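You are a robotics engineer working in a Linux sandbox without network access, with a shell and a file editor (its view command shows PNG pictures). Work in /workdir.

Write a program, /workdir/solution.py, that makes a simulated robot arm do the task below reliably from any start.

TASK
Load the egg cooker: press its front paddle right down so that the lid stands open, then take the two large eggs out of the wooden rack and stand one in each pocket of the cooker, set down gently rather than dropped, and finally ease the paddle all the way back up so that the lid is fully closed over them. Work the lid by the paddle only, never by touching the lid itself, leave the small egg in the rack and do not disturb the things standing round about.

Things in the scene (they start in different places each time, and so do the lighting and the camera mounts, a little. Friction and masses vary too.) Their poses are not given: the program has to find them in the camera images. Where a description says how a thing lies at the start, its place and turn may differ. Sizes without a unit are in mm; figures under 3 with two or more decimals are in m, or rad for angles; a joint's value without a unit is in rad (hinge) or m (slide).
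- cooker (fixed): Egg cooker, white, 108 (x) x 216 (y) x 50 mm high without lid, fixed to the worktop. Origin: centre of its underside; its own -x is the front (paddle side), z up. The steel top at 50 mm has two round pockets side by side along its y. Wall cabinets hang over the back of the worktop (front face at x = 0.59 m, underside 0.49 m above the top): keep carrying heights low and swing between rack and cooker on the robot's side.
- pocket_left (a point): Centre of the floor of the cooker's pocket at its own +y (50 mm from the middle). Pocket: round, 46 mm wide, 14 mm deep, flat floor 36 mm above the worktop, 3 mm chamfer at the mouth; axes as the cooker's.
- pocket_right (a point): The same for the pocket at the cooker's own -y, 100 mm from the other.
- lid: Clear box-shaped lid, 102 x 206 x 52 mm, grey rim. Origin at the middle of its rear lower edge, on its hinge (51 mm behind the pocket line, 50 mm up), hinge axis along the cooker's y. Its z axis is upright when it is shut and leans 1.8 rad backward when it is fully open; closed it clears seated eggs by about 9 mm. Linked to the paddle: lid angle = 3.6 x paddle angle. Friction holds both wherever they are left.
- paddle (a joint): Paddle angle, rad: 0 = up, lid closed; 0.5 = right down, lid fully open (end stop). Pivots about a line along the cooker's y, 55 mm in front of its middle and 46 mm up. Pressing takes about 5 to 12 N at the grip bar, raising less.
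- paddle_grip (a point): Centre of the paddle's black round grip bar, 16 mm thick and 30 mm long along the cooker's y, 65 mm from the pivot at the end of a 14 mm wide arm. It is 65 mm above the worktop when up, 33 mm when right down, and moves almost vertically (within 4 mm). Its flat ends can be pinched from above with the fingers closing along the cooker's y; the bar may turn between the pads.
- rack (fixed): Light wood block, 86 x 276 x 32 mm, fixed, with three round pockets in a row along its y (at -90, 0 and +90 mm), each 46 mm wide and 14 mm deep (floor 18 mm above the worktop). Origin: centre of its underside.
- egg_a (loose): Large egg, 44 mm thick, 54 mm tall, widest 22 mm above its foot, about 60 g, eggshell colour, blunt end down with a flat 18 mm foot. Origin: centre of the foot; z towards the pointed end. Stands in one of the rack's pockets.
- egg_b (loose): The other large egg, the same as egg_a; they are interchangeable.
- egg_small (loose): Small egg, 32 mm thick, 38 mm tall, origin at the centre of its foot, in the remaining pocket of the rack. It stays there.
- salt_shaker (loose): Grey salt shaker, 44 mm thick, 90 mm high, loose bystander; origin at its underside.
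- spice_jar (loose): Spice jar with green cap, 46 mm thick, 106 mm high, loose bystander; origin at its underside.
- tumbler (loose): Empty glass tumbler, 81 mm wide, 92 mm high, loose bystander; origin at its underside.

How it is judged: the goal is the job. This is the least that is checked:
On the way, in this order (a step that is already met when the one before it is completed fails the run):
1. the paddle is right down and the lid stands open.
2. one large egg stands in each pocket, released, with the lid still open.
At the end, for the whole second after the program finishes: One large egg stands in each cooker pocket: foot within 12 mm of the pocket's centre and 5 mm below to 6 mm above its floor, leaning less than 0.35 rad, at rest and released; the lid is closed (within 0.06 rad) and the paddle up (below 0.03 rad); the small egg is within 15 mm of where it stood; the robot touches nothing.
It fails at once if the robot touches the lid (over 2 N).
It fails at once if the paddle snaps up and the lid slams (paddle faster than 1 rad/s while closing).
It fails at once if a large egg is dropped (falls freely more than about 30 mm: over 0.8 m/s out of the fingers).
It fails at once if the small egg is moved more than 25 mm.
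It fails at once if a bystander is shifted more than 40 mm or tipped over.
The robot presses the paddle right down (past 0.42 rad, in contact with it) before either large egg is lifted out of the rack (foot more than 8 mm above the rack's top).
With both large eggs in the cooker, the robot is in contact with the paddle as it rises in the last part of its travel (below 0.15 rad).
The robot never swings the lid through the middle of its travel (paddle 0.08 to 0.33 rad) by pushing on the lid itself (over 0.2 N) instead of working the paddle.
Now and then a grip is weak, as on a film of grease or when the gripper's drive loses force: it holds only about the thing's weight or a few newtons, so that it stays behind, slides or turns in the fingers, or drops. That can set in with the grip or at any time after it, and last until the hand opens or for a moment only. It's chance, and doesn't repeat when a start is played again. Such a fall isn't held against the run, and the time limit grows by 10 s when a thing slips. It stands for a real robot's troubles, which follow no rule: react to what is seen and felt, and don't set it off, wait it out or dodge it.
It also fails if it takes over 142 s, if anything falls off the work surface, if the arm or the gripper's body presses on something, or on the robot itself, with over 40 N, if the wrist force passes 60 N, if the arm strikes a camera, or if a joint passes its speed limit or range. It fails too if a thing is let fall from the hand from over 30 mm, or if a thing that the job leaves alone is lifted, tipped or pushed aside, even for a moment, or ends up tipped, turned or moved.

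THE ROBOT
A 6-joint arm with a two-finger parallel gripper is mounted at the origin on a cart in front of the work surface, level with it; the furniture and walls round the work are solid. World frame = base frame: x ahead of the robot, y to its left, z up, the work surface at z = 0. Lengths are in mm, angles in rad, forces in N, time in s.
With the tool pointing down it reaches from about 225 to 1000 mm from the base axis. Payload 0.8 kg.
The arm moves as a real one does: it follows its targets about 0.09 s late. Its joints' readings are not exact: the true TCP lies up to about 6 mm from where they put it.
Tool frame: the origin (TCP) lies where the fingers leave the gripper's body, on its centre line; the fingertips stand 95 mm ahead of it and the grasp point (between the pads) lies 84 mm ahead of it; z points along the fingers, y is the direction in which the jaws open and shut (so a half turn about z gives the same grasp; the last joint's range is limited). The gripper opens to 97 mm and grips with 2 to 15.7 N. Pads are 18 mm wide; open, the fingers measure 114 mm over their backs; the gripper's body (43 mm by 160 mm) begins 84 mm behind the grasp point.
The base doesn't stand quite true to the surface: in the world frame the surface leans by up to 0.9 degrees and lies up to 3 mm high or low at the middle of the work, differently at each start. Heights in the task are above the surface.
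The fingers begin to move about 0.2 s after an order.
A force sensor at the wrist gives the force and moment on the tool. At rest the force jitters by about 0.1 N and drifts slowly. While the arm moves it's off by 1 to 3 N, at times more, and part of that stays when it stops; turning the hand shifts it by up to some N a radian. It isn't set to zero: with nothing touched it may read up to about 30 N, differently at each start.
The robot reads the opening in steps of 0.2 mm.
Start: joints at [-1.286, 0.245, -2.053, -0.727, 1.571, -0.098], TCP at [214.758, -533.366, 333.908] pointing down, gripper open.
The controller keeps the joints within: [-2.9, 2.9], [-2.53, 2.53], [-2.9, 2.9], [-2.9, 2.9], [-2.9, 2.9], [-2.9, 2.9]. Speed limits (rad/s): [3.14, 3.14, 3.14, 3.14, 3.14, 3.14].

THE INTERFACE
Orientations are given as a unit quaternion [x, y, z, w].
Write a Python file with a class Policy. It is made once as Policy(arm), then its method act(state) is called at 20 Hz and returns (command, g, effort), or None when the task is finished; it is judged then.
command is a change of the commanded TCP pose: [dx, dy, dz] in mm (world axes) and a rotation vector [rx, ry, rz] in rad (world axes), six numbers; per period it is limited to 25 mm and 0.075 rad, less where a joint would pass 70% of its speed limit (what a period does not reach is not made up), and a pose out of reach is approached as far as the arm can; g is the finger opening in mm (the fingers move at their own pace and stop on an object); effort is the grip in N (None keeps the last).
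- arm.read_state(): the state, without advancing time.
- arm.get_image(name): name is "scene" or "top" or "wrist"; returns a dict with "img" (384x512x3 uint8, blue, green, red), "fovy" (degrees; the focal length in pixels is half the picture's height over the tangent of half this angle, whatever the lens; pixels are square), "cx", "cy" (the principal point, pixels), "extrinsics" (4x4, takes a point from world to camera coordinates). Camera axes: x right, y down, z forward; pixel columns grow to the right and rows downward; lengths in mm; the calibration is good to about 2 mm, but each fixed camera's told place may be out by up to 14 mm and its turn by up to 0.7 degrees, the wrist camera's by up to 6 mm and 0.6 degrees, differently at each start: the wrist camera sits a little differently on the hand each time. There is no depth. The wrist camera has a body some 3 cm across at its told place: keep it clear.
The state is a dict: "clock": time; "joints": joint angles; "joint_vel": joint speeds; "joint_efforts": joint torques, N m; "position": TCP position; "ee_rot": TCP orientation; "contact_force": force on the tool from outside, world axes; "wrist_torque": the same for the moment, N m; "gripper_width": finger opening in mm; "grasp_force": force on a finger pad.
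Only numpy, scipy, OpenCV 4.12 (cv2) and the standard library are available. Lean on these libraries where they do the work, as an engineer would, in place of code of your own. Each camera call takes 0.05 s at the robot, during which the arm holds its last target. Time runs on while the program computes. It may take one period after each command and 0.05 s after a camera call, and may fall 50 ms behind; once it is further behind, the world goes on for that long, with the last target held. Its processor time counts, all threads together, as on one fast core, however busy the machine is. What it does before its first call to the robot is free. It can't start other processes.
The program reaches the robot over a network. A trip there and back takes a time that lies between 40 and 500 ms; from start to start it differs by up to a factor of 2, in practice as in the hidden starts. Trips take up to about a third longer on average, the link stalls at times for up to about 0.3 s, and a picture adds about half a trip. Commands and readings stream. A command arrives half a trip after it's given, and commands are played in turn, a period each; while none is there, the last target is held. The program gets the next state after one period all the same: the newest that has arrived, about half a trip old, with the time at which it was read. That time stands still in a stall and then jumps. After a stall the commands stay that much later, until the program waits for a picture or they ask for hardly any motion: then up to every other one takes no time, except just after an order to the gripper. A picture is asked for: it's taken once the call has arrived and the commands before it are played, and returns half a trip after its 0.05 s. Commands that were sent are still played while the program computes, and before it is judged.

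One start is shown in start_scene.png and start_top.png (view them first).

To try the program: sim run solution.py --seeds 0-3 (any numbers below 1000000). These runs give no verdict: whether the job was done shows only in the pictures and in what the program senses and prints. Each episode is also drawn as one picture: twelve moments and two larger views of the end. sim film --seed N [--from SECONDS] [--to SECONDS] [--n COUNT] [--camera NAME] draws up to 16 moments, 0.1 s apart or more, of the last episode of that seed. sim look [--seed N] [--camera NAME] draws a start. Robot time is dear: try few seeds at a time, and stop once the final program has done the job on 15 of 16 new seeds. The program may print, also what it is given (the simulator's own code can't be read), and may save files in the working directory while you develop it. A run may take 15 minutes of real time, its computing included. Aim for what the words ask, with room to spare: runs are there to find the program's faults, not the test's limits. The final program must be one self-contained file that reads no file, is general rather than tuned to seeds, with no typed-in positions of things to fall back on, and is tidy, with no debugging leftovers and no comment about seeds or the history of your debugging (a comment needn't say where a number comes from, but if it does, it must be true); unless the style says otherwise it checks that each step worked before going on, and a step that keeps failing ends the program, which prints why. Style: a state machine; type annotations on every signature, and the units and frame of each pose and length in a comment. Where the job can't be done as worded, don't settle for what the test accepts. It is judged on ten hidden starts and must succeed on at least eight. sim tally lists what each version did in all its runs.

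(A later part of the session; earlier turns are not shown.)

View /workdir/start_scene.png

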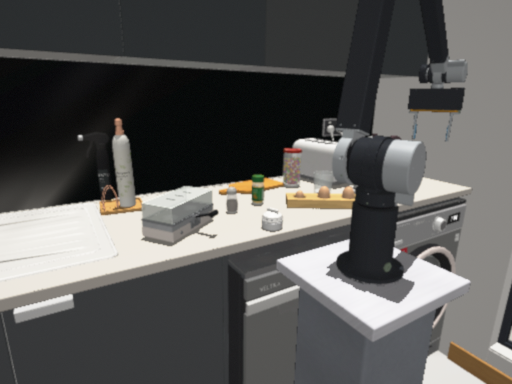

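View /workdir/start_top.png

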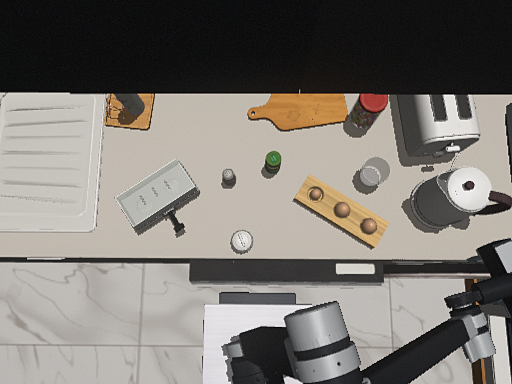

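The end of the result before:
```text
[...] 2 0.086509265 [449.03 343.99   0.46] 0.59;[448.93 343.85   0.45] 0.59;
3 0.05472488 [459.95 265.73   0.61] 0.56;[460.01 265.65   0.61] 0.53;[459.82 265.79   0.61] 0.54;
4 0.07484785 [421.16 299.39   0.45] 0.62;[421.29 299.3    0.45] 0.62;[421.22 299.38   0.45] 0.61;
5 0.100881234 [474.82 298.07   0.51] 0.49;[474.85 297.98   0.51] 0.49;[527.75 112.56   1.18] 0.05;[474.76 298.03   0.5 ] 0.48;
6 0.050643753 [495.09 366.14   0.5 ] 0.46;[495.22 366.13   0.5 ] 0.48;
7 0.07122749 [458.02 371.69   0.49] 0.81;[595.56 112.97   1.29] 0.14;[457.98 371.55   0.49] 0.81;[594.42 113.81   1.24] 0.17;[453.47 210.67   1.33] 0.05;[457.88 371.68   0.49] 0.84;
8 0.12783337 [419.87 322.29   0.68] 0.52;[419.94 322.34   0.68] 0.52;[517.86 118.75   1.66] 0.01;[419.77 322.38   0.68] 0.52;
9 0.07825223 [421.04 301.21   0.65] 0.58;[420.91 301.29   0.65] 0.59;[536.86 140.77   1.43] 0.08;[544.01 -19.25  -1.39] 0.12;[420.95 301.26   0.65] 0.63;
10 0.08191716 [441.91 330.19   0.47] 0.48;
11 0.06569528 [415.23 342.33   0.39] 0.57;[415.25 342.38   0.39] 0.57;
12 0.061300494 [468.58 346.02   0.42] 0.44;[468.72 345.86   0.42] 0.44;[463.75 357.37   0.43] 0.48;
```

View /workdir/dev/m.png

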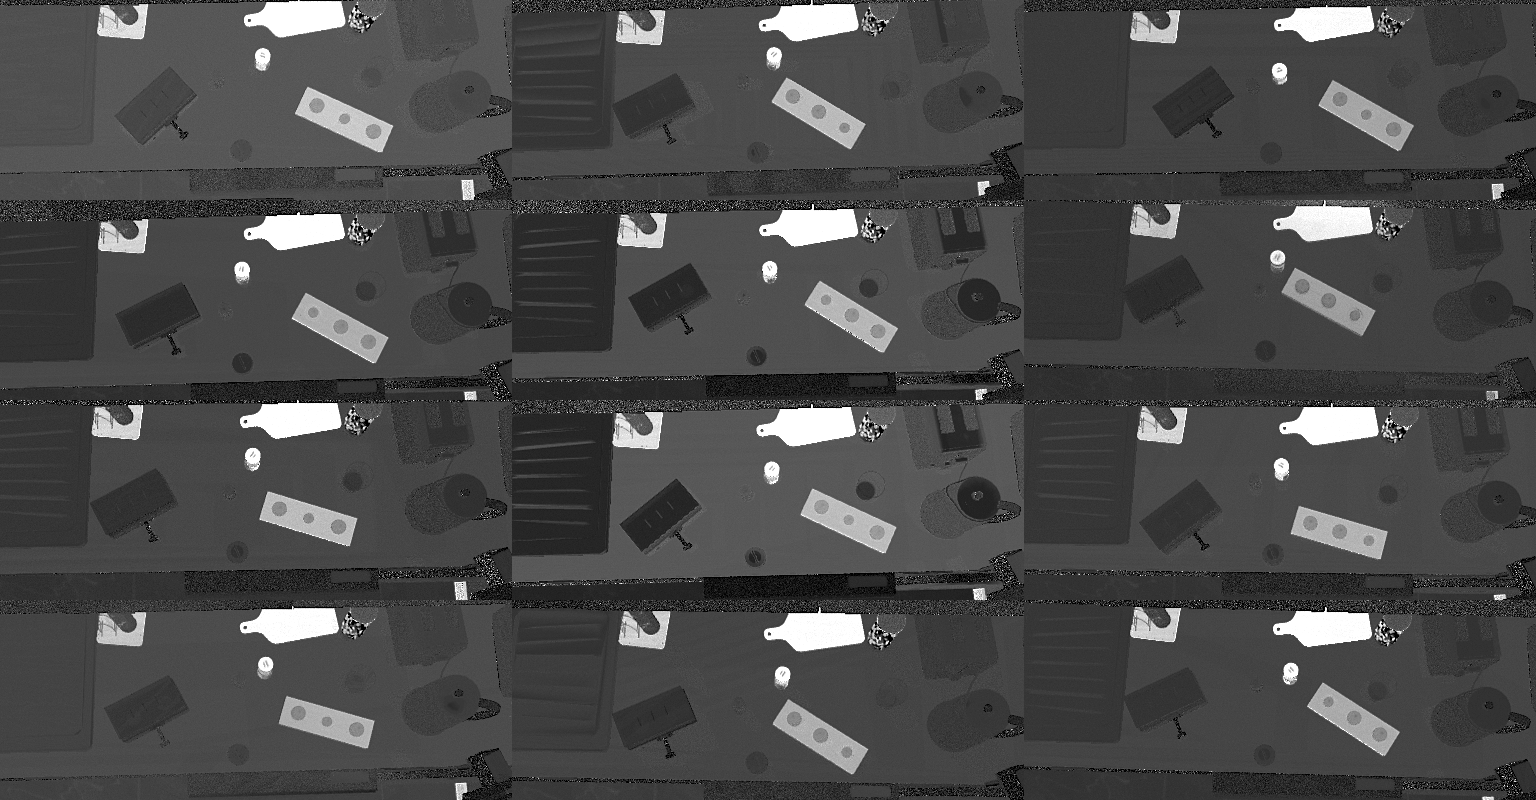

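```bash
cd /workdir; cat > solution.py <<'E'
"""Load the egg cooker: open it by its paddle, stand the two large eggs in it, close it.

Units are mm, rad, N and s throughout. Three kinds of pose occur:
  Frame  4x4 matrix that takes a thing's own coordinates to the world's (unless noted).
  Hand   [x, y, z, yaw, pitch, roll], world frame: the pinch point between the pads and the
         hand's turn. With no turn the fingers point down, the jaws move along y and the
         camera is on the +x side; positive pitch swings the fingertips towards that side.
  Egg    a Frame at the centre of the egg's widest section, z towards the pointed end.

The top camera finds things roughly. The wrist camera, calibrated on the finger pads, measures
them by fitting their known outlines to colour edges. Contacts are finished by force.
"""
from __future__ import annotations

import itertools
from collections import Counter
from enum import Enum, auto
from typing import Any, Callable, Generator, Optional, Sequence

import cv2
import numpy as np
from numpy.typing import ArrayLike
from scipy.ndimage import gaussian_filter1d, map_coordinates
from scipy.optimize import least_squares
from scipy.spatial.transform import Rotation

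Array = np.ndarray
Frame = np.ndarray
Hand = np.ndarray
Steps = Generator[Array, None, Any]  # yields one TCP command per period
Condition = Callable[[], bool]


class Failure(Exception):
    """The job cannot go on; the message says why."""


# ------------------------------------------------------------------------------ geometry

def frame(origin: ArrayLike, turn: ArrayLike = (0, 0, 0)) -> Frame:
    """Frame from an origin (mm) and a rotation vector (rad), both in the parent frame."""
    result = np.eye(4)
    result[:3, :3] = cv2.Rodrigues(np.array(turn, float))[0]
    result[:3, 3] = origin
    return result


def apply(pose: Frame, points: ArrayLike) -> Array:
    """Take points (mm) from a frame to its parent."""
    return np.asarray(points, float) @ pose[:3, :3].T + pose[:3, 3]


def local(pose: Frame, points: ArrayLike) -> Array:
    """Take points (mm) from a frame's parent into the frame."""
    return (np.asarray(points, float) - pose[:3, 3]) @ pose[:3, :3]


def bearing(vector: Array) -> float:
    """Direction (rad) of a world vector seen from above."""
    return float(np.arctan2(vector[1], vector[0]))


def apart(a: Array, b: Array) -> float:
    """Horizontal distance (mm) between two world points."""
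    return float(np.linalg.norm(a[:2] - b[:2]))


def lean(axis: Array) -> float:
    """Angle (rad) between a world unit vector and the vertical."""
    return float(np.arccos(np.clip(axis[2], -1, 1)))


def lattice(xs: ArrayLike, ys: ArrayLike, zs: ArrayLike) -> Array:
    """Every combination of the coordinates (mm); two of each give a box's corners."""
    return np.array(list(itertools.product(xs, ys, zs)), float)


def within(box: Array, points: Array, margin: ArrayLike = 0.0) -> Array:
    """Which points lie in a box grown by a margin (all mm, in the box's frame)."""
    return ((points > box.min(0) - margin) & (points < box.max(0) + margin)).all(-1)


def egg_surface() -> Array:
    """Points on a large egg (mm, egg frame): two half ellipsoids, cut off at the foot."""
    foot = np.arccos(9 / EGG_RADIUS)
    rings = [(EGG_RADIUS * np.cos(t), (32 if t > 0 else EGG_WAIST / np.sin(foot)) * np.sin(t))
             for t in np.r_[np.linspace(-foot, 0, 5, endpoint=False), np.linspace(0, 1.5, 9)]]
    return np.array([[r * np.cos(a), r * np.sin(a), z] for r, z in rings for a in CIRCLE])


CIRCLE = np.linspace(0, 2 * np.pi, 24, endpoint=False)  # rad
PERIOD = 0.05  # s

# Eggs, mm.
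EGG_RADIUS = 22.0
EGG_WAIST = 22.0  # height of the widest section above the foot
EGG = egg_surface()

# Rack frame, mm. A seat is where the centre of a large egg standing in a pocket lies.
RACK_TOP = 32.0
RACK = lattice((-43, 43), (-138, 138), (0, RACK_TOP))
RACK_SEATS = lattice([0], (-90, 0, 90), [18 + EGG_WAIST])
RACK_VIEWPOINT = (-45, -15, 165)  # pinch point from which the whole rack is seen

# Cooker frame, mm.
COOKER_TOP = 50.0
COOKER = lattice((-54, 54), (-108, 108), (0, COOKER_TOP))
COOKER_SEATS = lattice([0], (50, -50), [36 + EGG_WAIST])
COOKER_VIEWPOINT = (-62, -20, 212)  # pinch point from which lid and paddle are seen
HINGE = np.array([51.0, 0.0, 50.0])
LID = lattice((-51, 51), (-103, 103), (50, 101))  # shut; outline runs 1 mm below its top
OPEN_LID = lattice((48, 128), (-103, 103), (38, 152))
PADDLE_SPACE = lattice((-128, -54), (-15, 15), (25, 55))  # taken up by the lowered paddle
BAR_RADIUS = 8.0
BAR = np.array([[BAR_RADIUS * np.cos(a), y, BAR_RADIUS * np.sin(a)]
                for a in CIRCLE for y in (-15, 15)])  # about the bar's centre
PADDLE_DOWN = 0.5  # rad
LID_RATIO = 3.6

# Tool frame, mm.
FINGERTIP = 95.0
PINCH = 88.5  # where an egg's centre is held; the fingertips then just clear a pocket's rim
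JAWS_WIDE, JAWS_EGG, JAWS_BAR = 97.0, 64.0, 52.0  # openings
FINGERTIPS = lattice((-9, 9), (-38, -32, 32, 38), [FINGERTIP])  # opened for an egg
HAND_POINTS = np.vstack([  # fingers, their carriages, body, camera
    lattice((-9, 0, 9), (-40, -32, 32, 40), (45, 70, FINGERTIP - 3)),
    lattice((-20, 20), np.linspace(-80, 80, 9), (0, 15)),
    lattice((55, 90), (-40, -5), (-75, -40))])

CARRY_HEIGHT = 142.0  # mm, world z of the pinch point: a held egg clears every bystander
SEARCH_AREA = lattice((200, 700), (-600, 600), (-50, 150))  # mm, world: worktop within reach
FAST, SLOW, CREEP = 220.0, 15.0, 2.0  # mm/s, mean speeds
TURN_SPEED = 0.85  # rad/s, mean
PADDLE_SPEED = 0.18  # rad/s
GRIP = 14.0  # N


def bar_centre(angle: float) -> Array:
    """Centre of the grip bar (mm, cooker frame) at a paddle angle (rad)."""
    slope = np.arcsin(19 / 65) - angle
    return np.array([-55 - 65 * np.cos(slope), 0, 46 + 65 * np.sin(slope)])


def hand_at(thing: Frame, point: ArrayLike) -> Hand:
    """Hand pointing down, square to a thing, at a point (mm) of that thing's frame."""
    return np.r_[apply(thing, point), bearing(thing[:3, 0]), 0, 0]


def raised(hand: Hand, height: float) -> Hand:
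    """The same hand pose, higher by `height` (mm, world z)."""
    return hand + [0, 0, height, 0, 0, 0]


def tool_frame(hand: Hand) -> Frame:
    """The TCP's frame for a hand pose."""
    turn = Rotation.from_euler("ZXY", [hand[3], hand[5], -hand[4]])
    turn *= Rotation.from_euler("x", np.pi)
    return frame(hand[:3] - turn.apply([0, 0, PINCH]), turn.as_rotvec())


def righting_tilt(axis: Array) -> Array:
    """Pitch and roll (rad) that best stand up a held egg with this axis (tool frame).

    They are limited to what leaves the hand clear of the cooker and its open lid.
    """
    pitch, roll = np.arctan2(axis[0], -axis[2]), -np.arcsin(np.clip(axis[1], -1, 1))
    return np.clip([pitch, roll], (-0.15, -0.15), (1.0, 0.15))


# -------------------------------------------------------------------------------- vision

class View:
    """A picture with its camera model."""

    def __init__(self, shot: dict[str, Any], extrinsics: Array) -> None:
        """`extrinsics` takes the frame in which points are given to the camera's (mm)."""
        image = shot["img"].astype(np.float32) + 3
        # log(green / blue) ignores shadows and orders pads < cooker < worktop < egg < wood.
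        self.yellow = np.log(image[..., 1] / image[..., 0])
        self.grey = image.mean(2)
        self.focal = image.shape[0] / 2 / np.tan(np.radians(shot["fovy"]) / 2)  # pixels
        self.centre = np.array([shot["cx"], shot["cy"]])
        self.camera = np.linalg.inv(extrinsics)

    def project(self, points: ArrayLike) -> Array:
        """Pixels (column, row) of world points (mm)."""
        seen = local(self.camera, points)
        return seen[..., :2] / seen[..., 2:] * self.focal + self.centre

    def unproject(self, pixel: ArrayLike, height: float) -> Array:
        """The world point (mm) seen at a pixel, given its world z (mm)."""
        ray = self.camera[:3, :3] @ np.r_[(pixel - self.centre) / self.focal, 1]
        return self.camera[:3, 3] + ray * (height - self.camera[2, 3]) / ray[2]


def sample(feature: Array, pixels: Array) -> Array:
    """Values of a feature picture at pixels (column, row)."""
    return map_coordinates(feature, [pixels[..., 1], pixels[..., 0]], order=1, mode="nearest")


def outline(body: Array, pixels: Array) -> tuple[Array, Array]:
    """Points (mm, own frame) along a convex body's outline, and its normals in the picture."""
    start = cv2.convexHull(pixels.astype(np.float32), returnPoints=False)[:, 0]
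    end = np.roll(start, -1)
    sides = pixels[end] - pixels[start]
    lengths = np.linalg.norm(sides, axis=1)
    run = np.r_[0, np.cumsum(lengths)]
    spots = np.linspace(0, run[-1], int(np.clip(run[-1] / 3, 30, 300)))[1:-1]
    k = np.searchsorted(run, spots) - 1
    share = ((spots - run[k]) / lengths[k])[:, None]
    normals = np.c_[sides[k, 1], -sides[k, 0]] / lengths[k, None]
    return (1 - share) * body[start[k]] + share * body[end[k]], normals


def find_edges(feature: Array, pixels: Array, normals: Array, reach: int) -> tuple[Array, Array]:
    """The steepest fall of a feature within `reach` pixels along each normal, and if found."""
    offsets = np.arange(-reach - 2, reach + 2.1, 0.25)
    profiles = sample(feature, pixels[:, None] + normals[:, None] * offsets[:, None])
    fall = -4 * gaussian_filter1d(profiles, 2.5, axis=1, order=1)[:, 8:-8]
    best = fall.argmax(1)
    found = (fall.max(1) > 0.01) & (best > 0) & (best < fall.shape[1] - 1)
    return pixels + normals * offsets[8 + best, None], found


def fit_outline(pictures: Sequence[tuple[View, Array]], bodies: Sequence[Array],
                model: Callable[[Array], Frame], spread: ArrayLike,
                reaches: Sequence[int]) -> tuple[Array, float]:
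    """Fit convex bodies to features that are higher inside them than around them.

    `model` places the bodies from parameters that are expected within `spread` of zero.
    Returns the parameters and the share of the outline that lies within a pixel of an edge.
    """
    spread = np.array(spread, float)
    params = np.zeros(len(spread))
    matches: list[tuple[View, Array, Array, Array]] = []

    def misfit(trial: Array) -> Array:
        pose = model(trial)
        return np.concatenate([((view.project(apply(pose, points)) - edges) * normals).sum(1)
                               for view, points, normals, edges in matches] + [trial / spread / 3])

    for reach in reaches:
        matches.clear()
        pose, total = model(params), 0
        for (view, feature), body in itertools.product(pictures, bodies):
            points, normals = outline(body, view.project(apply(pose, body)))
            edges, found = find_edges(feature, view.project(apply(pose, points)), normals, reach)
            matches.append((view, points[found], normals[found], edges[found]))
            total += len(points)
        result = least_squares(misfit, params, bounds=(-4 * spread, 4 * spread), loss="cauchy",
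                               f_scale=max(0.5, reach / 5), x_scale=spread, max_nfev=12, ftol=1e-3)
        params = result.x
    return params, float((np.abs(result.fun[:-len(spread)]) < 1).sum() / total)


def fit_pose(pictures: Sequence[tuple[View, Array]], body: Array, guess: Frame,
             spread: ArrayLike, reaches: Sequence[int]) -> tuple[Frame, float]:
    """Refine a body's frame; `spread` is the doubt along (mm) and about (rad) its own axes."""
    def model(params: Array) -> Frame:
        return guess @ frame(params[:3], params[3:])

    params, quality = fit_outline(pictures, [body], model, spread, reaches)
    return model(params), quality


def find_boxes(top: View, parts: Sequence[tuple[Array, Array]]) -> Frame:
    """Rough frame of a thing made of boxes (mm, own frame), each bright in its own feature."""
    cell, half = 4, 42  # mm per map cell; cells from a kernel's middle to its side
    low, high = SEARCH_AREA.min(0), SEARCH_AREA.max(0)
    xs, ys = np.meshgrid(np.arange(low[0], high[0], cell), np.arange(low[1], high[1], cell))
    yaws = np.linspace(-np.pi / 2, np.pi / 2, 49)
    scores = np.zeros((len(yaws), *xs.shape))
    for box, feature in parts:
        plan = sample(feature, top.project(np.dstack([xs, ys, np.full_like(xs, box[:, 2].max())])))
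        for score, yaw in zip(scores, yaws):
            corners = apply(frame((0, 0, 0), (0, 0, yaw)), box)[:, :2] / cell + half
            inside = np.zeros((2 * half + 1, 2 * half + 1), np.float32)
            cv2.fillConvexPoly(inside, cv2.convexHull(np.round(corners).astype(np.int32)), 1)
            around = cv2.dilate(inside, np.ones((9, 9))) - inside
            score += cv2.filter2D(plan, -1, inside / inside.sum() - around / around.sum())
    k, row, column = np.unravel_index(scores.argmax(), scores.shape)
    return frame((xs[row, column], ys[row, column], 0), (0, 0, yaws[k]))


def find_rack(top: View) -> Frame:
    """Rough frame of the rack: the wood-coloured rectangle of its size."""
    guess = find_boxes(top, [(RACK, top.yellow.clip(0.15, 0.35))])
    rack, quality = fit_pose([(top, top.yellow)], RACK, guess, (5, 5, 0.1, 1e-3, 1e-3, 0.05), (3, 2))
    if quality < 0.3:
        raise Failure("the top camera does not show the rack")
    return rack


def find_cooker(top: View) -> Frame:
    """Rough frame of the cooker: a colourless rectangle with a black paddle in front."""
    colourless = -top.yellow.clip(-0.1, 0.16) / 0.08
    black = (top.grey < 0.3 * np.percentile(top.grey, 75)).astype(np.float32)
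    paddle = lattice((-122, -60), (-6, 6), (46, 60))  # mm, cooker frame
    return find_boxes(top, [(COOKER, colourless), (paddle, black)])


def find_clutter(top: View, between: Array) -> Array:
    """Picture that is 1 wherever it differs from the worktop round a world point (mm)."""
    patch = top.project(between + lattice(range(-80, 81, 8), range(-120, 121, 8), [0]))
    colour = np.abs(cv2.blur(top.yellow, (3, 3)) - np.median(sample(top.yellow, patch)))
    shade = np.abs(np.log(top.grey / np.median(sample(top.grey, patch))))
    return cv2.dilate(((colour > 0.04) | (shade > 0.2)).astype(np.float32), np.ones((5, 5)))


def wood_colour(view: View, rack: Frame) -> float:
    """The rack's level in the view's `yellow` feature."""
    margins = lattice((-34, 34), range(-120, 121, 10), [RACK_TOP])  # mm, rack frame
    return float(np.median(sample(view.yellow, view.project(apply(rack, margins)))))


def egg_feature(view: View, wood: float) -> Array:
    """Feature that is 0 on eggshell and falls to -0.15 on anything else."""
    return -np.minimum(np.abs(view.yellow - (wood - 0.16)), 0.15)


def spot_eggs(view: View, wood: float, height: float) -> list[Array]:
    """Rough centres (mm, world) of egg-sized eggshell patches, taken to be at world z `height`."""
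    mask = (cv2.medianBlur(egg_feature(view, wood), 3) > -0.08).astype(np.uint8)
    room = cv2.distanceTransform(mask, cv2.DIST_L2, cv2.DIST_MASK_PRECISE)
    centres = []
    for _ in range(6):
        _, radius, _, pixel = cv2.minMaxLoc(room)
        centre = view.unproject(pixel, height)
        if 13 < radius * local(view.camera, centre)[2] / view.focal < 32:
            centres.append(centre)
        cv2.circle(room, pixel, int(1.6 * radius) + 1, 0, -1)
    return centres


def fit_egg(views: Sequence[View], wood: float, guess: Frame, shift: float,
            tilt: float) -> tuple[Frame, float]:
    """Refine an egg's pose that is known to about `shift` (mm) and `tilt` (rad)."""
    return fit_pose([(view, egg_feature(view, wood)) for view in views], EGG, guess,
                    (shift, shift, shift, tilt, tilt, 1e-3), (int(4 + 2 * shift), 6, 3, 2))


def fit_stray_egg(views: Sequence[View], wood: float, centre: Array) -> tuple[Frame, float]:
    """Pose of an egg that may point anywhere, near a centre (mm, world)."""
    upright = fit_egg(views, wood, frame(centre), 12, 0.2)
    turns = [(tilt * np.cos(a), tilt * np.sin(a), 0) for tilt in (0.8, 1.6) for a in CIRCLE[::4]]
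    fits = [fit_egg(views, wood, frame(upright[0][:3, 3], turn), 5, 0.3) for turn in turns]
    return max([upright, *fits], key=lambda fit: fit[1])


def egg_scale(view: View, wood: float, seat: Array) -> float:
    """Size, relative to a large egg, of the egg standing at a seat (mm, world); 0 if none."""
    def model(params: Array) -> Frame:
        scale = 0.86 + params[2]
        centre = seat + [params[0], params[1], EGG_WAIST * (scale - 1)]
        return frame(centre) @ np.diag([scale, scale, scale, 1])

    params, quality = fit_outline([(view, egg_feature(view, wood))], [EGG], model,
                                  (4, 4, 0.15), (12, 4, 2))
    return 0.86 + params[2] if quality > 0.6 else 0.0


def pad_offset(view: View, opening: float) -> tuple[Frame, float]:
    """Shift (mm, tool frame) from where the pads are to where a tool-frame view shows them."""
    pads = [lattice((-8.35, 8.35), (side * opening / 2, side * (opening / 2 + 3.1)), (43, 93))
            for side in (-1, 1)]  # their blue part; mm, tool frame
    shift, quality = fit_outline([(view, -view.yellow.clip(-0.15, 0))], pads, frame,
                                 (6, 6, 6), (18, 8, 3, 2))
    return frame(shift), quality


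def paddle_angle(view: View, cooker: Frame) -> Optional[float]:
    """Paddle angle (rad), from the lid while that is in the picture, else from the grip bar."""
    def lid(angle: float) -> Frame:
        return cooker @ frame(HINGE, (0, LID_RATIO * angle, 0)) @ frame(-HINGE)

    def bar(angle: float) -> Frame:
        return cooker @ frame(bar_centre(angle))

    dark = -np.log(10 + np.minimum(view.grey, 0.45 * np.percentile(view.grey, 75)))
    for part, body, feature, starts in ((lid, LID, -view.yellow, (0, 0.08, 0.16)),
                                        (bar, BAR, dark, (PADDLE_DOWN, 0.3))):
        fits = []
        for start in starts:
            params, quality = fit_outline(
                [(view, feature)], [body], lambda p: part(start + p[0]) @ frame((0, p[1], 0)),
                (0.05, 1), (8, 3, 2))
            fits.append((quality, start + params[0]))
        quality, angle = max(fits)
        if quality > 0.55:
            return float(np.clip(angle, 0, PADDLE_DOWN))
    return None


# -------------------------------------------------------------------------------- motion

class Robot:
    """Motion, gripper and camera primitives; those that take time are generators."""

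    def __init__(self, arm: Any) -> None:
        self.arm = arm
        self.state: dict[str, Any] = arm.read_state()
        self.opening = JAWS_WIDE  # mm, commanded
        self.hand: Hand = np.zeros(6)  # commanded
        self.camera_fix = np.eye(4)  # told wrist camera frame to the true one, mm

    def tool(self) -> Frame:
        """The TCP's frame as last read."""
        return frame(self.state["position"], Rotation.from_quat(self.state["ee_rot"]).as_rotvec())

    def calibrate(self) -> bool:
        """At rest and open: correct the wrist camera's told mount by where it sees the pads."""
        shot = self.arm.get_image("wrist")
        self.state = self.arm.read_state()
        mount = shot["extrinsics"] @ self.tool()
        offset, quality = pad_offset(View(shot, mount), self.state["gripper_width"])
        self.camera_fix = mount @ offset @ np.linalg.inv(mount)
        return quality > 0.7

    def top_view(self) -> View:
        """Take a picture with the top camera."""
        shot = self.arm.get_image("top")
        self.state = self.arm.read_state()
        return View(shot, shot["extrinsics"])

    def look(self) -> Steps:
        """Come to rest and return the wrist camera's view."""
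        yield from self.wait(0.3)
        shot = self.arm.get_image("wrist")
        self.state = self.arm.read_state()
        return View(shot, self.camera_fix @ shot["extrinsics"])

    def pushed(self, limit: float, along: Optional[Array] = None) -> Condition:
        """Test for the force changing by `limit` (N) from now, optionally along a world axis."""
        start = np.array(self.state["contact_force"])

        def test() -> bool:
            change = self.state["contact_force"] - start
            return bool((np.linalg.norm(change) if along is None else change @ along) > limit)

        return test

    def holds(self, low: float, high: float) -> bool:
        """Whether the fingers have stopped at an opening between two widths (mm)."""
        return bool(low < self.state["gripper_width"] < high)

    def wait(self, seconds: float) -> Steps:
        """Hold the commanded pose."""
        for _ in range(round(seconds / PERIOD)):
            yield np.zeros(6)

    def follow(self, path: Sequence[Hand], stop: Optional[Condition] = None) -> Steps:
        """Command one hand pose a period; returns whether `stop` cut the path short."""
        for hand in path:
            if stop is not None and stop():
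                return True
            old, new = tool_frame(self.hand), tool_frame(hand)
            self.hand = hand
            turn = Rotation.from_matrix(new[:3, :3] @ old[:3, :3].T)
            yield np.r_[new[:3, 3] - old[:3, 3], turn.as_rotvec()]
        return False

    def move(self, goal: Hand, speed: float = FAST, stop: Optional[Condition] = None,
             bow: ArrayLike = (0, 0, 0)) -> Steps:
        """Ease to a pose at a mean speed (mm/s), `bow` (mm, world) off the straight midway."""
        change = goal - self.hand
        seconds = max(0.3, (np.linalg.norm(change[:3]) + np.linalg.norm(bow)) / speed,
                      0.07 * np.sqrt(np.linalg.norm(change[:3])),
                      np.linalg.norm(change[3:]) / TURN_SPEED)
        time = np.linspace(0, 1, int(np.ceil(seconds / PERIOD)) + 1)[1:, None]
        share = time ** 2 * (3 - 2 * time)
        path = self.hand + share * change + 4 * share * (1 - share) * np.r_[bow, 0, 0, 0]
        return (yield from self.follow(path, stop))

    def rise(self, stop: Optional[Condition] = None) -> Steps:
        """Go straight up to carrying height; returns whether `stop` cut that short."""
        if self.hand[2] > CARRY_HEIGHT - 1:
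            return False
        return (yield from self.move(raised(self.hand, CARRY_HEIGHT - self.hand[2]), stop=stop))

    def travel(self, goal: Hand) -> Steps:
        """Go to a pose, or to above it if it lies below carrying height."""
        yield from self.rise()
        yield from self.move(raised(goal, max(0.0, CARRY_HEIGHT - goal[2])))

    def creep(self, height: float, force: float) -> Steps:
        """Feel up to `height` (mm, signed, world z) for a resistance (N); returns if it is met."""
        yield from self.wait(0.5)
        way = np.sign(height)
        met = self.pushed(force, np.array([0, 0, -way]))
        steps = np.arange(0, abs(height), CREEP * PERIOD)
        if not (yield from self.follow([raised(self.hand, way * s) for s in steps], met)):
            yield from self.wait(0.5)
        return met()

    def jaws(self, opening: float) -> Steps:
        """Order an opening (mm) and wait until the fingers reach it or stop on something."""
        self.opening = opening
        first = last = self.state["gripper_width"]
        since = self.state["clock"]
        for _ in range(round(3 / PERIOD)):
            yield np.zeros(6)
            width, clock = self.state["gripper_width"], self.state["clock"]
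            if abs(width - last) > 0.3:
                last, since = width, clock
            if abs(width - opening) < 2 or (abs(width - first) > 2 and clock - since > 0.2):
                return


# ------------------------------------------------------------------------------- the job

class State(Enum):
    """Stages of the job; each is run by the Policy method of the same name."""

    SURVEY = auto()
    MEASURE_RACK = auto()
    MEASURE_COOKER = auto()
    OPEN_LID = auto()
    INSPECT = auto()
    FIND_EGG = auto()
    SEARCH = auto()
    PICK = auto()
    CARRY = auto()
    SET_DOWN = auto()
    LOST_EGG = auto()
    CLOSE_LID = auto()
    CONFIRM = auto()
    DONE = auto()


MAX_VISITS = {State.INSPECT: 10, State.FIND_EGG: 14, State.PICK: 8, State.CARRY: 8,
              State.SET_DOWN: 8, State.LOST_EGG: 6}
DEFAULT_MAX_VISITS = 4


class Policy:
    """State machine: each state checks its own result and returns the next state."""

    def __init__(self, arm: Any) -> None:
        cv2.setNumThreads(1)
        self.robot = Robot(arm)
        self.home: Hand = np.zeros(6)  # start pose, out of the top camera's way
        self.rack: Frame = np.eye(4)
        self.cooker: Frame = np.eye(4)
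        self.paddle = 0.0  # rad, as last seen
        self.top: Optional[View] = None  # the top camera's first picture
        self.top_error = np.zeros(3)  # mm, world: where it shows things less where they are
        self.clutter = np.zeros((1, 1))  # mask over that picture
        self.wood_top = self.wood_wrist = 0.0  # the rack's colour in each camera
        self.small_egg = np.zeros(3)  # mm, world
        self.leads: list[Array] = []  # mm, world: where to look for large eggs, best first
        self.loaded: set[int] = set()  # indices of the COOKER_SEATS that hold a standing egg
        self.egg: Frame = np.eye(4)  # the egg to be picked
        self.held: Frame = np.eye(4)  # the egg in the fingers, tool frame
        self.steps = self.run()

    def act(self, state: dict[str, Any]) -> Optional[tuple[Array, float, float]]:
        """One period: TCP change (mm and rad, world), opening (mm) and grip (N)."""
        self.robot.state = state
        command = next(self.steps, None)
        return None if command is None else (command, self.robot.opening, GRIP)

    def run(self) -> Steps:
        """Run the states until the job is done or one of them keeps failing."""
        state, visits = State.SURVEY, Counter()
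        try:
            while state is not State.DONE:
                visits[state] += 1
                if visits[state] > MAX_VISITS.get(state, DEFAULT_MAX_VISITS):
                    raise Failure("too many attempts")
                state = yield from getattr(self, state.name.lower())()
            self.say("done: both eggs stand in the cooker and the lid is shut")
        except Failure as failure:
            self.say(f"giving up in {state.name}: {failure}")

    def say(self, message: str) -> None:
        """Print a message with the robot's time."""
        print(f"{self.robot.state['clock']:5.1f} s  {message}")

    # States

    def survey(self) -> Steps:
        """Find the rack, the cooker and whatever else stands about, from above."""
        self.top = self.robot.top_view()
        self.home = self.robot.hand = hand_at(self.robot.tool(), (0, 0, PINCH))
        self.rack, self.cooker = find_rack(self.top), find_cooker(self.top)
        self.wood_top = wood_colour(self.top, self.rack)
        self.clutter = find_clutter(self.top, (self.rack[:3, 3] + self.cooker[:3, 3]) / 2)
        viewpoint = hand_at(self.rack, RACK_VIEWPOINT)
        yield from self.robot.move(viewpoint, bow=(0, 0, abs(self.home[2] - viewpoint[2]) / 4))
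        return State.MEASURE_RACK

    def measure_rack(self) -> Steps:
        """Calibrate the wrist camera, measure the rack and tell the eggs apart."""
        yield from self.robot.travel(hand_at(self.rack, RACK_VIEWPOINT))
        yield from self.robot.wait(0.6)
        if not self.robot.calibrate():
            self.say("the finger pads are not seen clearly")
            return State.MEASURE_RACK
        view = yield from self.robot.look()
        rack, quality = fit_pose([(view, view.yellow.clip(0.1, 0.5))], RACK, self.rack,
                                 (20, 20, 6, 0.01, 0.01, 0.05), (35, 15, 5, 2))
        if quality < 0.6:
            self.say("the rack's outline is not seen clearly")
            return State.MEASURE_RACK
        self.top_error += self.rack[:3, 3] - rack[:3, 3]
        self.rack, self.wood_wrist = rack, wood_colour(view, rack)
        seats = apply(rack, RACK_SEATS)
        scales = np.array([egg_scale(view, self.wood_wrist, seat) for seat in seats])
        if (scales > 0.9).sum() != 2:
            self.say("the rack does not show exactly two large eggs")
            return State.MEASURE_RACK
        self.small_egg = seats[scales.argmin()]
        self.leads = sorted(seats[scales > 0.9], key=lambda seat: apart(seat, self.cooker[:3, 3]))
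        return State.MEASURE_COOKER

    def measure_cooker(self) -> Steps:
        """Measure the cooker by the outline of its shut lid, from squarely above it."""
        view = yield from self.view_cooker()
        cooker, quality = fit_pose([(view, -view.yellow.clip(-0.1, 0.2))], LID, self.cooker,
                                   (15, 15, 6, 0.01, 0.01, 0.08), (25, 12, 5, 2))
        if quality < 0.6:
            self.say("the lid's outline is not seen clearly")
        moved = apart(cooker[:3, 3], self.cooker[:3, 3])
        if quality > 0.3:
            self.cooker = cooker
        return State.OPEN_LID if quality >= 0.6 and moved < 5 else State.MEASURE_COOKER

    def open_lid(self) -> Steps:
        """Press the grip bar down to its end stop with the closed fingertips."""
        def on_bar(angle: float) -> Hand:
            rolled = BAR_RADIUS * (PADDLE_DOWN / 2 - angle)  # the bar rolls under the fingertips
            return hand_at(self.cooker,
                           bar_centre(angle) + [rolled, 0, BAR_RADIUS + FINGERTIP - PINCH])

        robot = self.robot
        robot.opening = 0.0
        yield from robot.travel(on_bar(self.paddle))
        yield from robot.jaws(0.0)
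        yield from robot.move(raised(on_bar(self.paddle), 6))
        yield from robot.move(on_bar(self.paddle), SLOW)
        if not (yield from self.swing_paddle(on_bar, PADDLE_DOWN - 0.03)):
            yield from robot.creep(-7, 5)
        yield from robot.rise()
        robot.opening = JAWS_EGG
        return State.INSPECT

    def inspect(self) -> Steps:
        """Check that the lid stands open and the loaded eggs stand; choose what comes next."""
        view = yield from self.view_cooker()
        if not self.read_paddle(view):
            return State.INSPECT
        if self.paddle < PADDLE_DOWN - 0.06:
            self.say(f"the paddle is only down to {self.paddle:.2f} rad")
            return State.OPEN_LID
        seats = apply(self.cooker, COOKER_SEATS)
        self.loaded = {k for k in self.loaded if egg_scale(view, self.wood_wrist, seats[k]) > 0.9}
        if len(self.loaded) == len(seats):
            return State.CLOSE_LID
        self.leads = self.loose_eggs(view, self.wood_wrist) + self.leads
        return State.FIND_EGG

    def find_egg(self) -> Steps:
        """Look at the next lead and measure the large egg nearest to it."""
        if not self.leads:
            return State.SEARCH
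        lead = self.leads.pop(0)
        spot = frame((*lead[:2], 0), (0, 0, self.support(lead)[1]))
        yield from self.robot.travel(hand_at(spot, (-15, 0, CARRY_HEIGHT)))
        view = yield from self.robot.look()
        centres = self.loose_eggs(view, self.wood_wrist)
        if not centres:
            self.say("no large egg where one was expected")
            return State.FIND_EGG
        centre = min(centres, key=lambda point: apart(point, lead))
        self.leads = [other for other in self.leads if apart(other, centre) > 30]
        if apart(centre, lead) > 30:
            self.leads.insert(0, centre)
            return State.FIND_EGG
        seat = min(apply(self.rack, RACK_SEATS), key=lambda point: apart(point, centre))
        if apart(seat, centre) < 10:
            self.egg, quality = fit_egg([view], self.wood_wrist, frame(seat), 2, 0.1)
            if quality > 0.8 and lean(self.egg[:3, 2]) < 0.15:
                self.egg = frame((*self.egg[:2, 3], seat[2]))
                return State.PICK
        yield from self.robot.move(hand_at(spot, (-60, -75, CARRY_HEIGHT + 15)))
        views = [view, (yield from self.robot.look())]
        self.egg, quality = fit_stray_egg(views, self.wood_wrist, centre)
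        if quality < 0.7:
            self.say("the egg is hidden or still rolling")
            self.leads.append(centre)
            return State.FIND_EGG
        return State.INSPECT if self.note_seated(self.egg) else State.PICK

    def search(self) -> Steps:
        """Move out of the top camera's way and look for a lost egg."""
        yield from self.robot.move(raised(self.robot.hand, self.home[2] - self.robot.hand[2]))
        yield from self.robot.move(self.home)
        spots = self.loose_eggs(self.robot.top_view(), self.wood_top, self.top_error)
        self.leads = [spot for spot in spots if within(SEARCH_AREA, spot)]
        if self.leads:
            yield from self.robot.move(hand_at(self.rack, (*RACK_VIEWPOINT[:2], self.home[2])))
        else:
            self.say("the missing egg is nowhere to be seen")
        return State.FIND_EGG

    def pick(self) -> Steps:
        """Grip the egg at its widest, lift it a little and see that it has come along."""
        robot, grasp = self.robot, self.plan_grasp()
        self.leads.insert(0, self.egg[:3, 3])
        yield from robot.travel(grasp)
        yield from robot.jaws(JAWS_EGG)
        yield from robot.move(raised(grasp, 45))
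        blocked = robot.pushed(7)
        if (yield from robot.move(raised(grasp, 5), 45, blocked)):
            self.say("something is in the fingers' way")
            return State.FIND_EGG
        touching = robot.pushed(3, np.array([0, 0, 1]))
        yield from robot.move(grasp, SLOW / 2, touching)
        yield from robot.wait(0.5)
        if touching():
            yield from robot.move(raised(robot.hand, 1.5))
        yield from robot.jaws(0.0)
        gripped = np.linalg.inv(robot.tool()) @ self.egg
        if robot.holds(40, 58) and robot.state["grasp_force"] > GRIP / 2:
            yield from robot.move(raised(robot.hand, 10), 2 * SLOW)
            self.held = gripped
            yield from self.measure_held_egg()
            slid = float(np.linalg.norm(self.held[:3, 3] - gripped[:3, 3]))
            if slid < 3 and robot.holds(40, 58):
                self.leads.pop(0)
                return State.CARRY
            yield from robot.move(raised(robot.hand, min(0.0, slid - 9)), SLOW, robot.pushed(4))
        self.say("the grip on the egg did not hold")
        yield from robot.jaws(JAWS_EGG)
        return State.FIND_EGG

    def carry(self) -> Steps:
        """Take the egg to just above a free pocket, swinging round on the robot's side."""
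        def gone() -> bool:
            return not self.robot.holds(36, 58)

        goal = self.plan_release()
        above = raised(goal, CARRY_HEIGHT - goal[2])
        middle = np.r_[(self.robot.hand[:2] + goal[:2]) / 2, 0]
        bow = -0.12 * apart(self.robot.hand, goal) * middle / np.linalg.norm(middle)
        lost = ((yield from self.robot.rise(gone))
                or (yield from self.robot.move(above, stop=gone, bow=bow))
                or (yield from self.robot.move(raised(goal, 26), stop=gone)))
        return State.LOST_EGG if lost else State.SET_DOWN

    def set_down(self) -> Steps:
        """Lower the egg until the pocket bears it, let go and see that it stands."""
        robot = self.robot
        yield from self.measure_held_egg()
        if not robot.holds(36, 58):
            return State.LOST_EGG
        goal = self.plan_release()
        yield from robot.move(raised(goal, 16))
        if not (yield from robot.move(raised(goal, 2), SLOW, robot.pushed(5))):
            yield from robot.creep(-5, 1.5)
        self.egg = robot.tool() @ self.held
        yield from robot.jaws(JAWS_EGG)
        view = yield from robot.look()
        egg, quality = fit_egg([view], self.wood_wrist, self.egg, 3, 0.2)
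        if quality < 0.6 or not self.note_seated(egg):
            self.say("the egg does not stand properly in its pocket")
        return State.INSPECT

    def lost_egg(self) -> Steps:
        """Open the empty hand and look first where the egg left it."""
        self.say("the egg slipped out of the fingers")
        self.leads.insert(0, apply(self.robot.tool(), (0, 0, PINCH)))
        self.robot.opening = JAWS_EGG
        yield from self.robot.rise()
        return State.FIND_EGG

    def close_lid(self) -> Steps:
        """Pinch the ends of the grip bar and ease it up to its end stop."""
        def at_bar(angle: float) -> Hand:
            return hand_at(self.cooker, bar_centre(angle) - [0, 0, 7])

        robot = self.robot
        robot.opening = JAWS_BAR
        yield from robot.travel(at_bar(self.paddle))
        yield from robot.move(at_bar(self.paddle), FAST / 2)
        yield from robot.jaws(0.0)
        if not robot.holds(26, 34):
            self.say("the fingers missed the grip bar")
        elif not (yield from self.swing_paddle(at_bar, 0.03)):
            yield from robot.creep(6, 5)
        yield from robot.jaws(JAWS_EGG)
        return State.CONFIRM

    def confirm(self) -> Steps:
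        """See from above that the lid is shut."""
        yield from self.robot.move(raised(self.robot.hand, COOKER_VIEWPOINT[2] - self.robot.hand[2]))
        if not self.read_paddle((yield from self.view_cooker())):
            return State.CONFIRM
        if self.paddle > 0.01:
            self.say(f"the paddle is only up to {self.paddle:.2f} rad")
            return State.CLOSE_LID
        return State.DONE

    # Steps and measurements that the states share

    def view_cooker(self) -> Steps:
        """Go above the cooker and return the wrist camera's view of it."""
        yield from self.robot.travel(hand_at(self.cooker, COOKER_VIEWPOINT))
        return (yield from self.robot.look())

    def read_paddle(self, view: View) -> bool:
        """Update the paddle's angle from a view; returns whether it could be seen."""
        angle = paddle_angle(view, self.cooker)
        if angle is None:
            self.say("neither the lid nor the grip bar is seen clearly")
            return False
        self.paddle = angle
        return True

    def swing_paddle(self, hand_for: Callable[[float], Hand], goal: float) -> Steps:
        """Lead the paddle along its arc to an angle (rad); returns whether it jammed."""
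        count = int(abs(goal - self.paddle) / PADDLE_SPEED / PERIOD) + 2
        path = [hand_for(angle) for angle in np.linspace(self.paddle, goal, count)]
        return (yield from self.robot.follow(path, self.robot.pushed(22)))

    def measure_held_egg(self) -> Steps:
        """Update how the egg sits in the fingers, in case it has slid or turned."""
        view = yield from self.robot.look()
        tool = self.robot.tool()
        egg, quality = fit_egg([view], self.wood_wrist, tool @ self.held, 4, 0.2)
        if quality > 0.5:
            self.held = np.linalg.inv(tool) @ egg

    def note_seated(self, egg: Frame) -> bool:
        """Count a cooker pocket as loaded if this egg stands in it; returns whether it does."""
        for k, seat in enumerate(apply(self.cooker, COOKER_SEATS)):
            if np.linalg.norm(egg[:3, 3] - seat) < 6 and lean(egg[:3, 2]) < 0.22:
                self.loaded.add(k)
                return True
        return False

    def loose_eggs(self, view: View, wood: float, error: ArrayLike = 0.0) -> list[Array]:
        """Rough centres (mm, world) of the eggs in a view that are still to be loaded."""
        settled = [self.small_egg, *apply(self.cooker, COOKER_SEATS)[sorted(self.loaded)]]
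        centres = []
        for spot in spot_eggs(view, wood, self.small_egg[2]):
            height = self.support(spot - error)[0] + 0.7 * EGG_WAIST
            centre = view.unproject(view.project(spot), height) - error
            if all(apart(centre, other) > 25 for other in settled):
                centres.append(centre)
        return centres

    def support(self, point: Array) -> tuple[float, float]:
        """World z (mm) of the surface under a world point, and the natural hand yaw (rad) there."""
        for thing, box, top in ((self.rack, RACK, RACK_TOP), (self.cooker, COOKER, COOKER_TOP)):
            x, y, _ = local(thing, point)
            if within(box, np.array([x, y, top / 2])):
                return apply(thing, (x, y, top))[2], bearing(thing[:3, 0])
        return (self.rack[2, 3] + self.cooker[2, 3]) / 2, bearing(point)

    def obstruction(self, hand: Hand) -> float:
        """Penalty for the open hand overlapping known things (heavy) or other clutter (light)."""
        points = apply(tool_frame(hand), HAND_POINTS)
        on_rack, on_cooker = local(self.rack, points), local(self.cooker, points)
        solid = (within(RACK, on_rack, (3, 3, 0)) | within(COOKER, on_cooker, (3, 3, 0))
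                 | within(OPEN_LID, on_cooker, 8) | within(PADDLE_SPACE, on_cooker, (3, 3, 25)))
        for egg in (self.small_egg, *self.leads, *apply(self.cooker, COOKER_SEATS)[sorted(self.loaded)]):
            solid |= within(EGG, points - egg, 4)
        unknown = ~(within(RACK, on_rack, (25, 25, 200)) | within(COOKER, on_cooker, (30, 30, 200)))
        clutter = sample(self.clutter, self.top.project(points + self.top_error))
        return 10.0 * solid.sum() + 0.15 * clutter[unknown & (points[:, 2] < 112)].sum()

    def plan_grasp(self) -> Hand:
        """The unobstructed grasp from which the egg can be stood up straightest."""
        centre, axis = self.egg[:3, 3], self.egg[:3, 2]
        floor, natural = self.support(centre)
        options = []
        for turn, pitch in itertools.product(np.linspace(-2.5, 2.5, 41), (0, -0.3, 0.3, -0.55)):
            hand = np.r_[centre, natural + turn, pitch, 0]
            lift = max(0.0, floor + 1 - apply(tool_frame(hand), FINGERTIPS)[:, 2].min())
            if (pitch and lift > 3) or abs(hand[3] - bearing(centre)) > 2.6:
                continue
            held_axis = axis @ tool_frame(hand)[:3, :3]
            release = tool_frame(np.r_[0, 0, 0, 0, righting_tilt(held_axis)])
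            cost = (lean(release[:3, :3] @ held_axis) + 0.3 * abs(held_axis[1]) + 0.05 * abs(turn)
                    + 0.2 * abs(pitch) + self.obstruction(raised(hand, lift)))
            options.append((cost, raised(hand, lift)))
        cost, hand = min(options, key=lambda option: option[0])
        if cost >= 10:
            raise Failure("the egg lies where the fingers cannot get round it")
        return hand

    def plan_release(self) -> Hand:
        """The hand pose that stands the held egg in the first free pocket."""
        seat = COOKER_SEATS[min({0, 1} - self.loaded)]
        hand = hand_at(self.cooker, seat)
        if lean(-self.held[:3, 2]) > 0.1:
            hand[4:] = righting_tilt(self.held[:3, 2])
        hand[:3] += apply(self.cooker, seat) - apply(tool_frame(hand), self.held[:3, 3])
        tips = local(self.cooker, apply(tool_frame(hand), FINGERTIPS))
        return raised(hand, max(0.0, COOKER_TOP - tips[:, 2].min()))
E
cat > dev/wrap.py <<'E'

# ---- dev logging wrapper
import pickle as _pk
np.set_printoptions(precision=2,suppress=True,linewidth=200)
_P=Policy; _fo=fit_outline; _L=[]
def fit_outline(pictures,bodies,model,spread,reaches):
    r=_fo(pictures,bodies,model,spread,reaches); _L.append(f'   fit n={len(bodies[0])} {r[0]} q={r[1]:.2f}'); return r
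class _Arm:
    def __init__(s,a): s.a=a; s.pics={}
    def read_state(s): return s.a.read_state()
    def get_image(s,n):
        d=s.a.get_image(n); st=s.a.read_state(); k=f'{len(s.pics)}'; s.pics[k]=(d,st); _L.append(f'   pic {k} {n} {st["clock"]:.1f}'); return d
class Policy(_P):
    def __init__(s,arm):
        s.A=_Arm(arm); super().__init__(s.A); s.log=[]; s.cur=''
        for st in State:
            if st is not State.DONE: setattr(s,st.name.lower(),s.wrap(st.name,getattr(s,st.name.lower())))
    def wrap(s,name,f):
        def g():
            s.cur=name; i=len(s.log); _L.append(f'{s.robot.state["clock"]:.1f} {name}')
            r=yield from f()
            F=np.array([l[0]['contact_force'] for l in s.log[max(i-1,0):]]); 
            _L.append(f'   END {name} peakF={np.linalg.norm(F-F[0],axis=1).max():.1f} paddle={s.paddle:.3f} held={s.held[:3,3]} {s.held[:3,2]} egg={s.egg[:3,3]} {s.egg[:3,2]} hand={s.robot.hand}')
            return r
        return g
    def act(s,st):
        s.log.append((dict(st),s.robot.hand.copy(),s.robot.opening,s.cur))
        try: r=super().act(st)
        except Exception:
            import traceback; print(traceback.format_exc()); r=None
        if r is None or (st['clock']>138 and len(s.log)%100==0):
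            n=f'{s.A.pics["0"][0]["extrinsics"][1,3]:.2f}'; print('id',n)
            _pk.dump((s.A.pics,s.log),open(f'data/{n}.pkl','wb')); open(f'data/{n}.txt','w').write('\n'.join(_L)+f'\nrack {s.rack[:3,3]} cooker {s.cooker[:3,3]} toperr {s.top_error} wood {s.wood_top} {s.wood_wrist}\n')
        return s.hook(r) if r is not None else r
    def hook(s,r): return r
E
cat > dev/t4.py <<'E'
import sys,pickle,time; sys.path.insert(0,'.')
from solution import *
np.set_printoptions(precision=2,suppress=True)
d=pickle.load(open('dev/p0.pkl','rb'))['top'];o=[]
for i in range(1,13):
    d['img']=cv2.imread(f'pics/look_{i}.png'); v=View(d,d['extrinsics']); t=time.time(); r,c=find_rack(v),find_cooker(v)
    w=wood_colour(v,r);print(i,r[:2,3],round(bearing(r[:3,0]),2),c[:2,3],round(bearing(c[:3,0]),2),round(w,2),[local(r,p)[:2] for p in spot_eggs(v,w,40)],round(time.time()-t,2))
for a in ([.5,.1,-.86],[-.1,-.1,-.99]):
    print(tool_frame(np.r_[0,0,0,.4,righting_tilt(np.array(a))])[:3,:3]@a)
E
python3 dev/t4.py
```

```text
1 [ 405.94 -235.17] -0.46 [448. 304.] 0.72 0.5 [array([  0.41, -89.67]), array([ 1.16, 87.92]), array([-0.45,  1.38])] 0.48
2 [ 429.4  -122.79] -0.57 [452. 352.] 0.46 0.45 [array([-1.14, 85.94]), array([ 0.2 , -1.45]), array([ -1.01, -89.46])] 0.45
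3 [ 419.52 -227.78] -0.54 [460. 272.] 0.65 0.38 [array([ -0.53, -89.91]), array([-1.37, 88.  ]), array([-0.95, -1.38])] 0.46
4 [ 381.39 -221.59] -0.52 [424. 304.] 0.46 0.42 [array([  1.63, -89.36]), array([ 2.53, -1.25]), array([-0.57, 88.89])] 0.42
5 [ 411.49 -223.12] -0.58 [480. 304.] 0.46 0.44 [array([1.2 , 4.97]), array([  2.49, -84.93]), array([-1.09, 91.81])] 0.44
6 [ 458.03 -122.86] -0.52 [504. 360.] 0.46 0.36 [array([ 1.28, 90.99]), array([1.17, 4.63]), array([ -1.54, -82.3 ])] 0.4
7 [ 409.78 -129.96] -0.31 [452. 368.] 0.52 0.45 [array([  1.04, -89.35]), array([ 1.84, 89.13]), array([-1.8 ,  0.22])] 0.39
8 [ 400.9  -214.82] -0.45 [420. 332.] 0.72 0.46 [array([  0.85, -85.9 ]), array([ 2.7 , 91.79])] 0.44
9 [ 369.19 -145.98] -0.3 [420. 308.] 0.65 0.43 [array([ 1.25, -1.8 ]), array([ 0.39, 85.02]), array([ -0.7 , -88.89])] 0.43
10 [ 396.11 -187.34] -0.3 [444. 336.] 0.46 0.42 [array([  1.61, -82.74]), array([ 0.63, 90.88]), array([0.33, 6.63])] 0.49
11 [ 357.29 -128.  ] -0.59 [416. 344.] 0.39 0.41 [array([0.79, 1.23]), array([ 2.43, 90.81]), array([ -0.83, -87.39])] 0.41
12 [ 410.36 -188.31] -0.59 [472. 356.] 0.46 0.41 [array([ -0.93, -90.91]), array([ 2.3 , -4.36]), array([ 1.47, 84.04])] 0.44
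[ 0. -0.  1.]
[ 0. -0.  1.]
```

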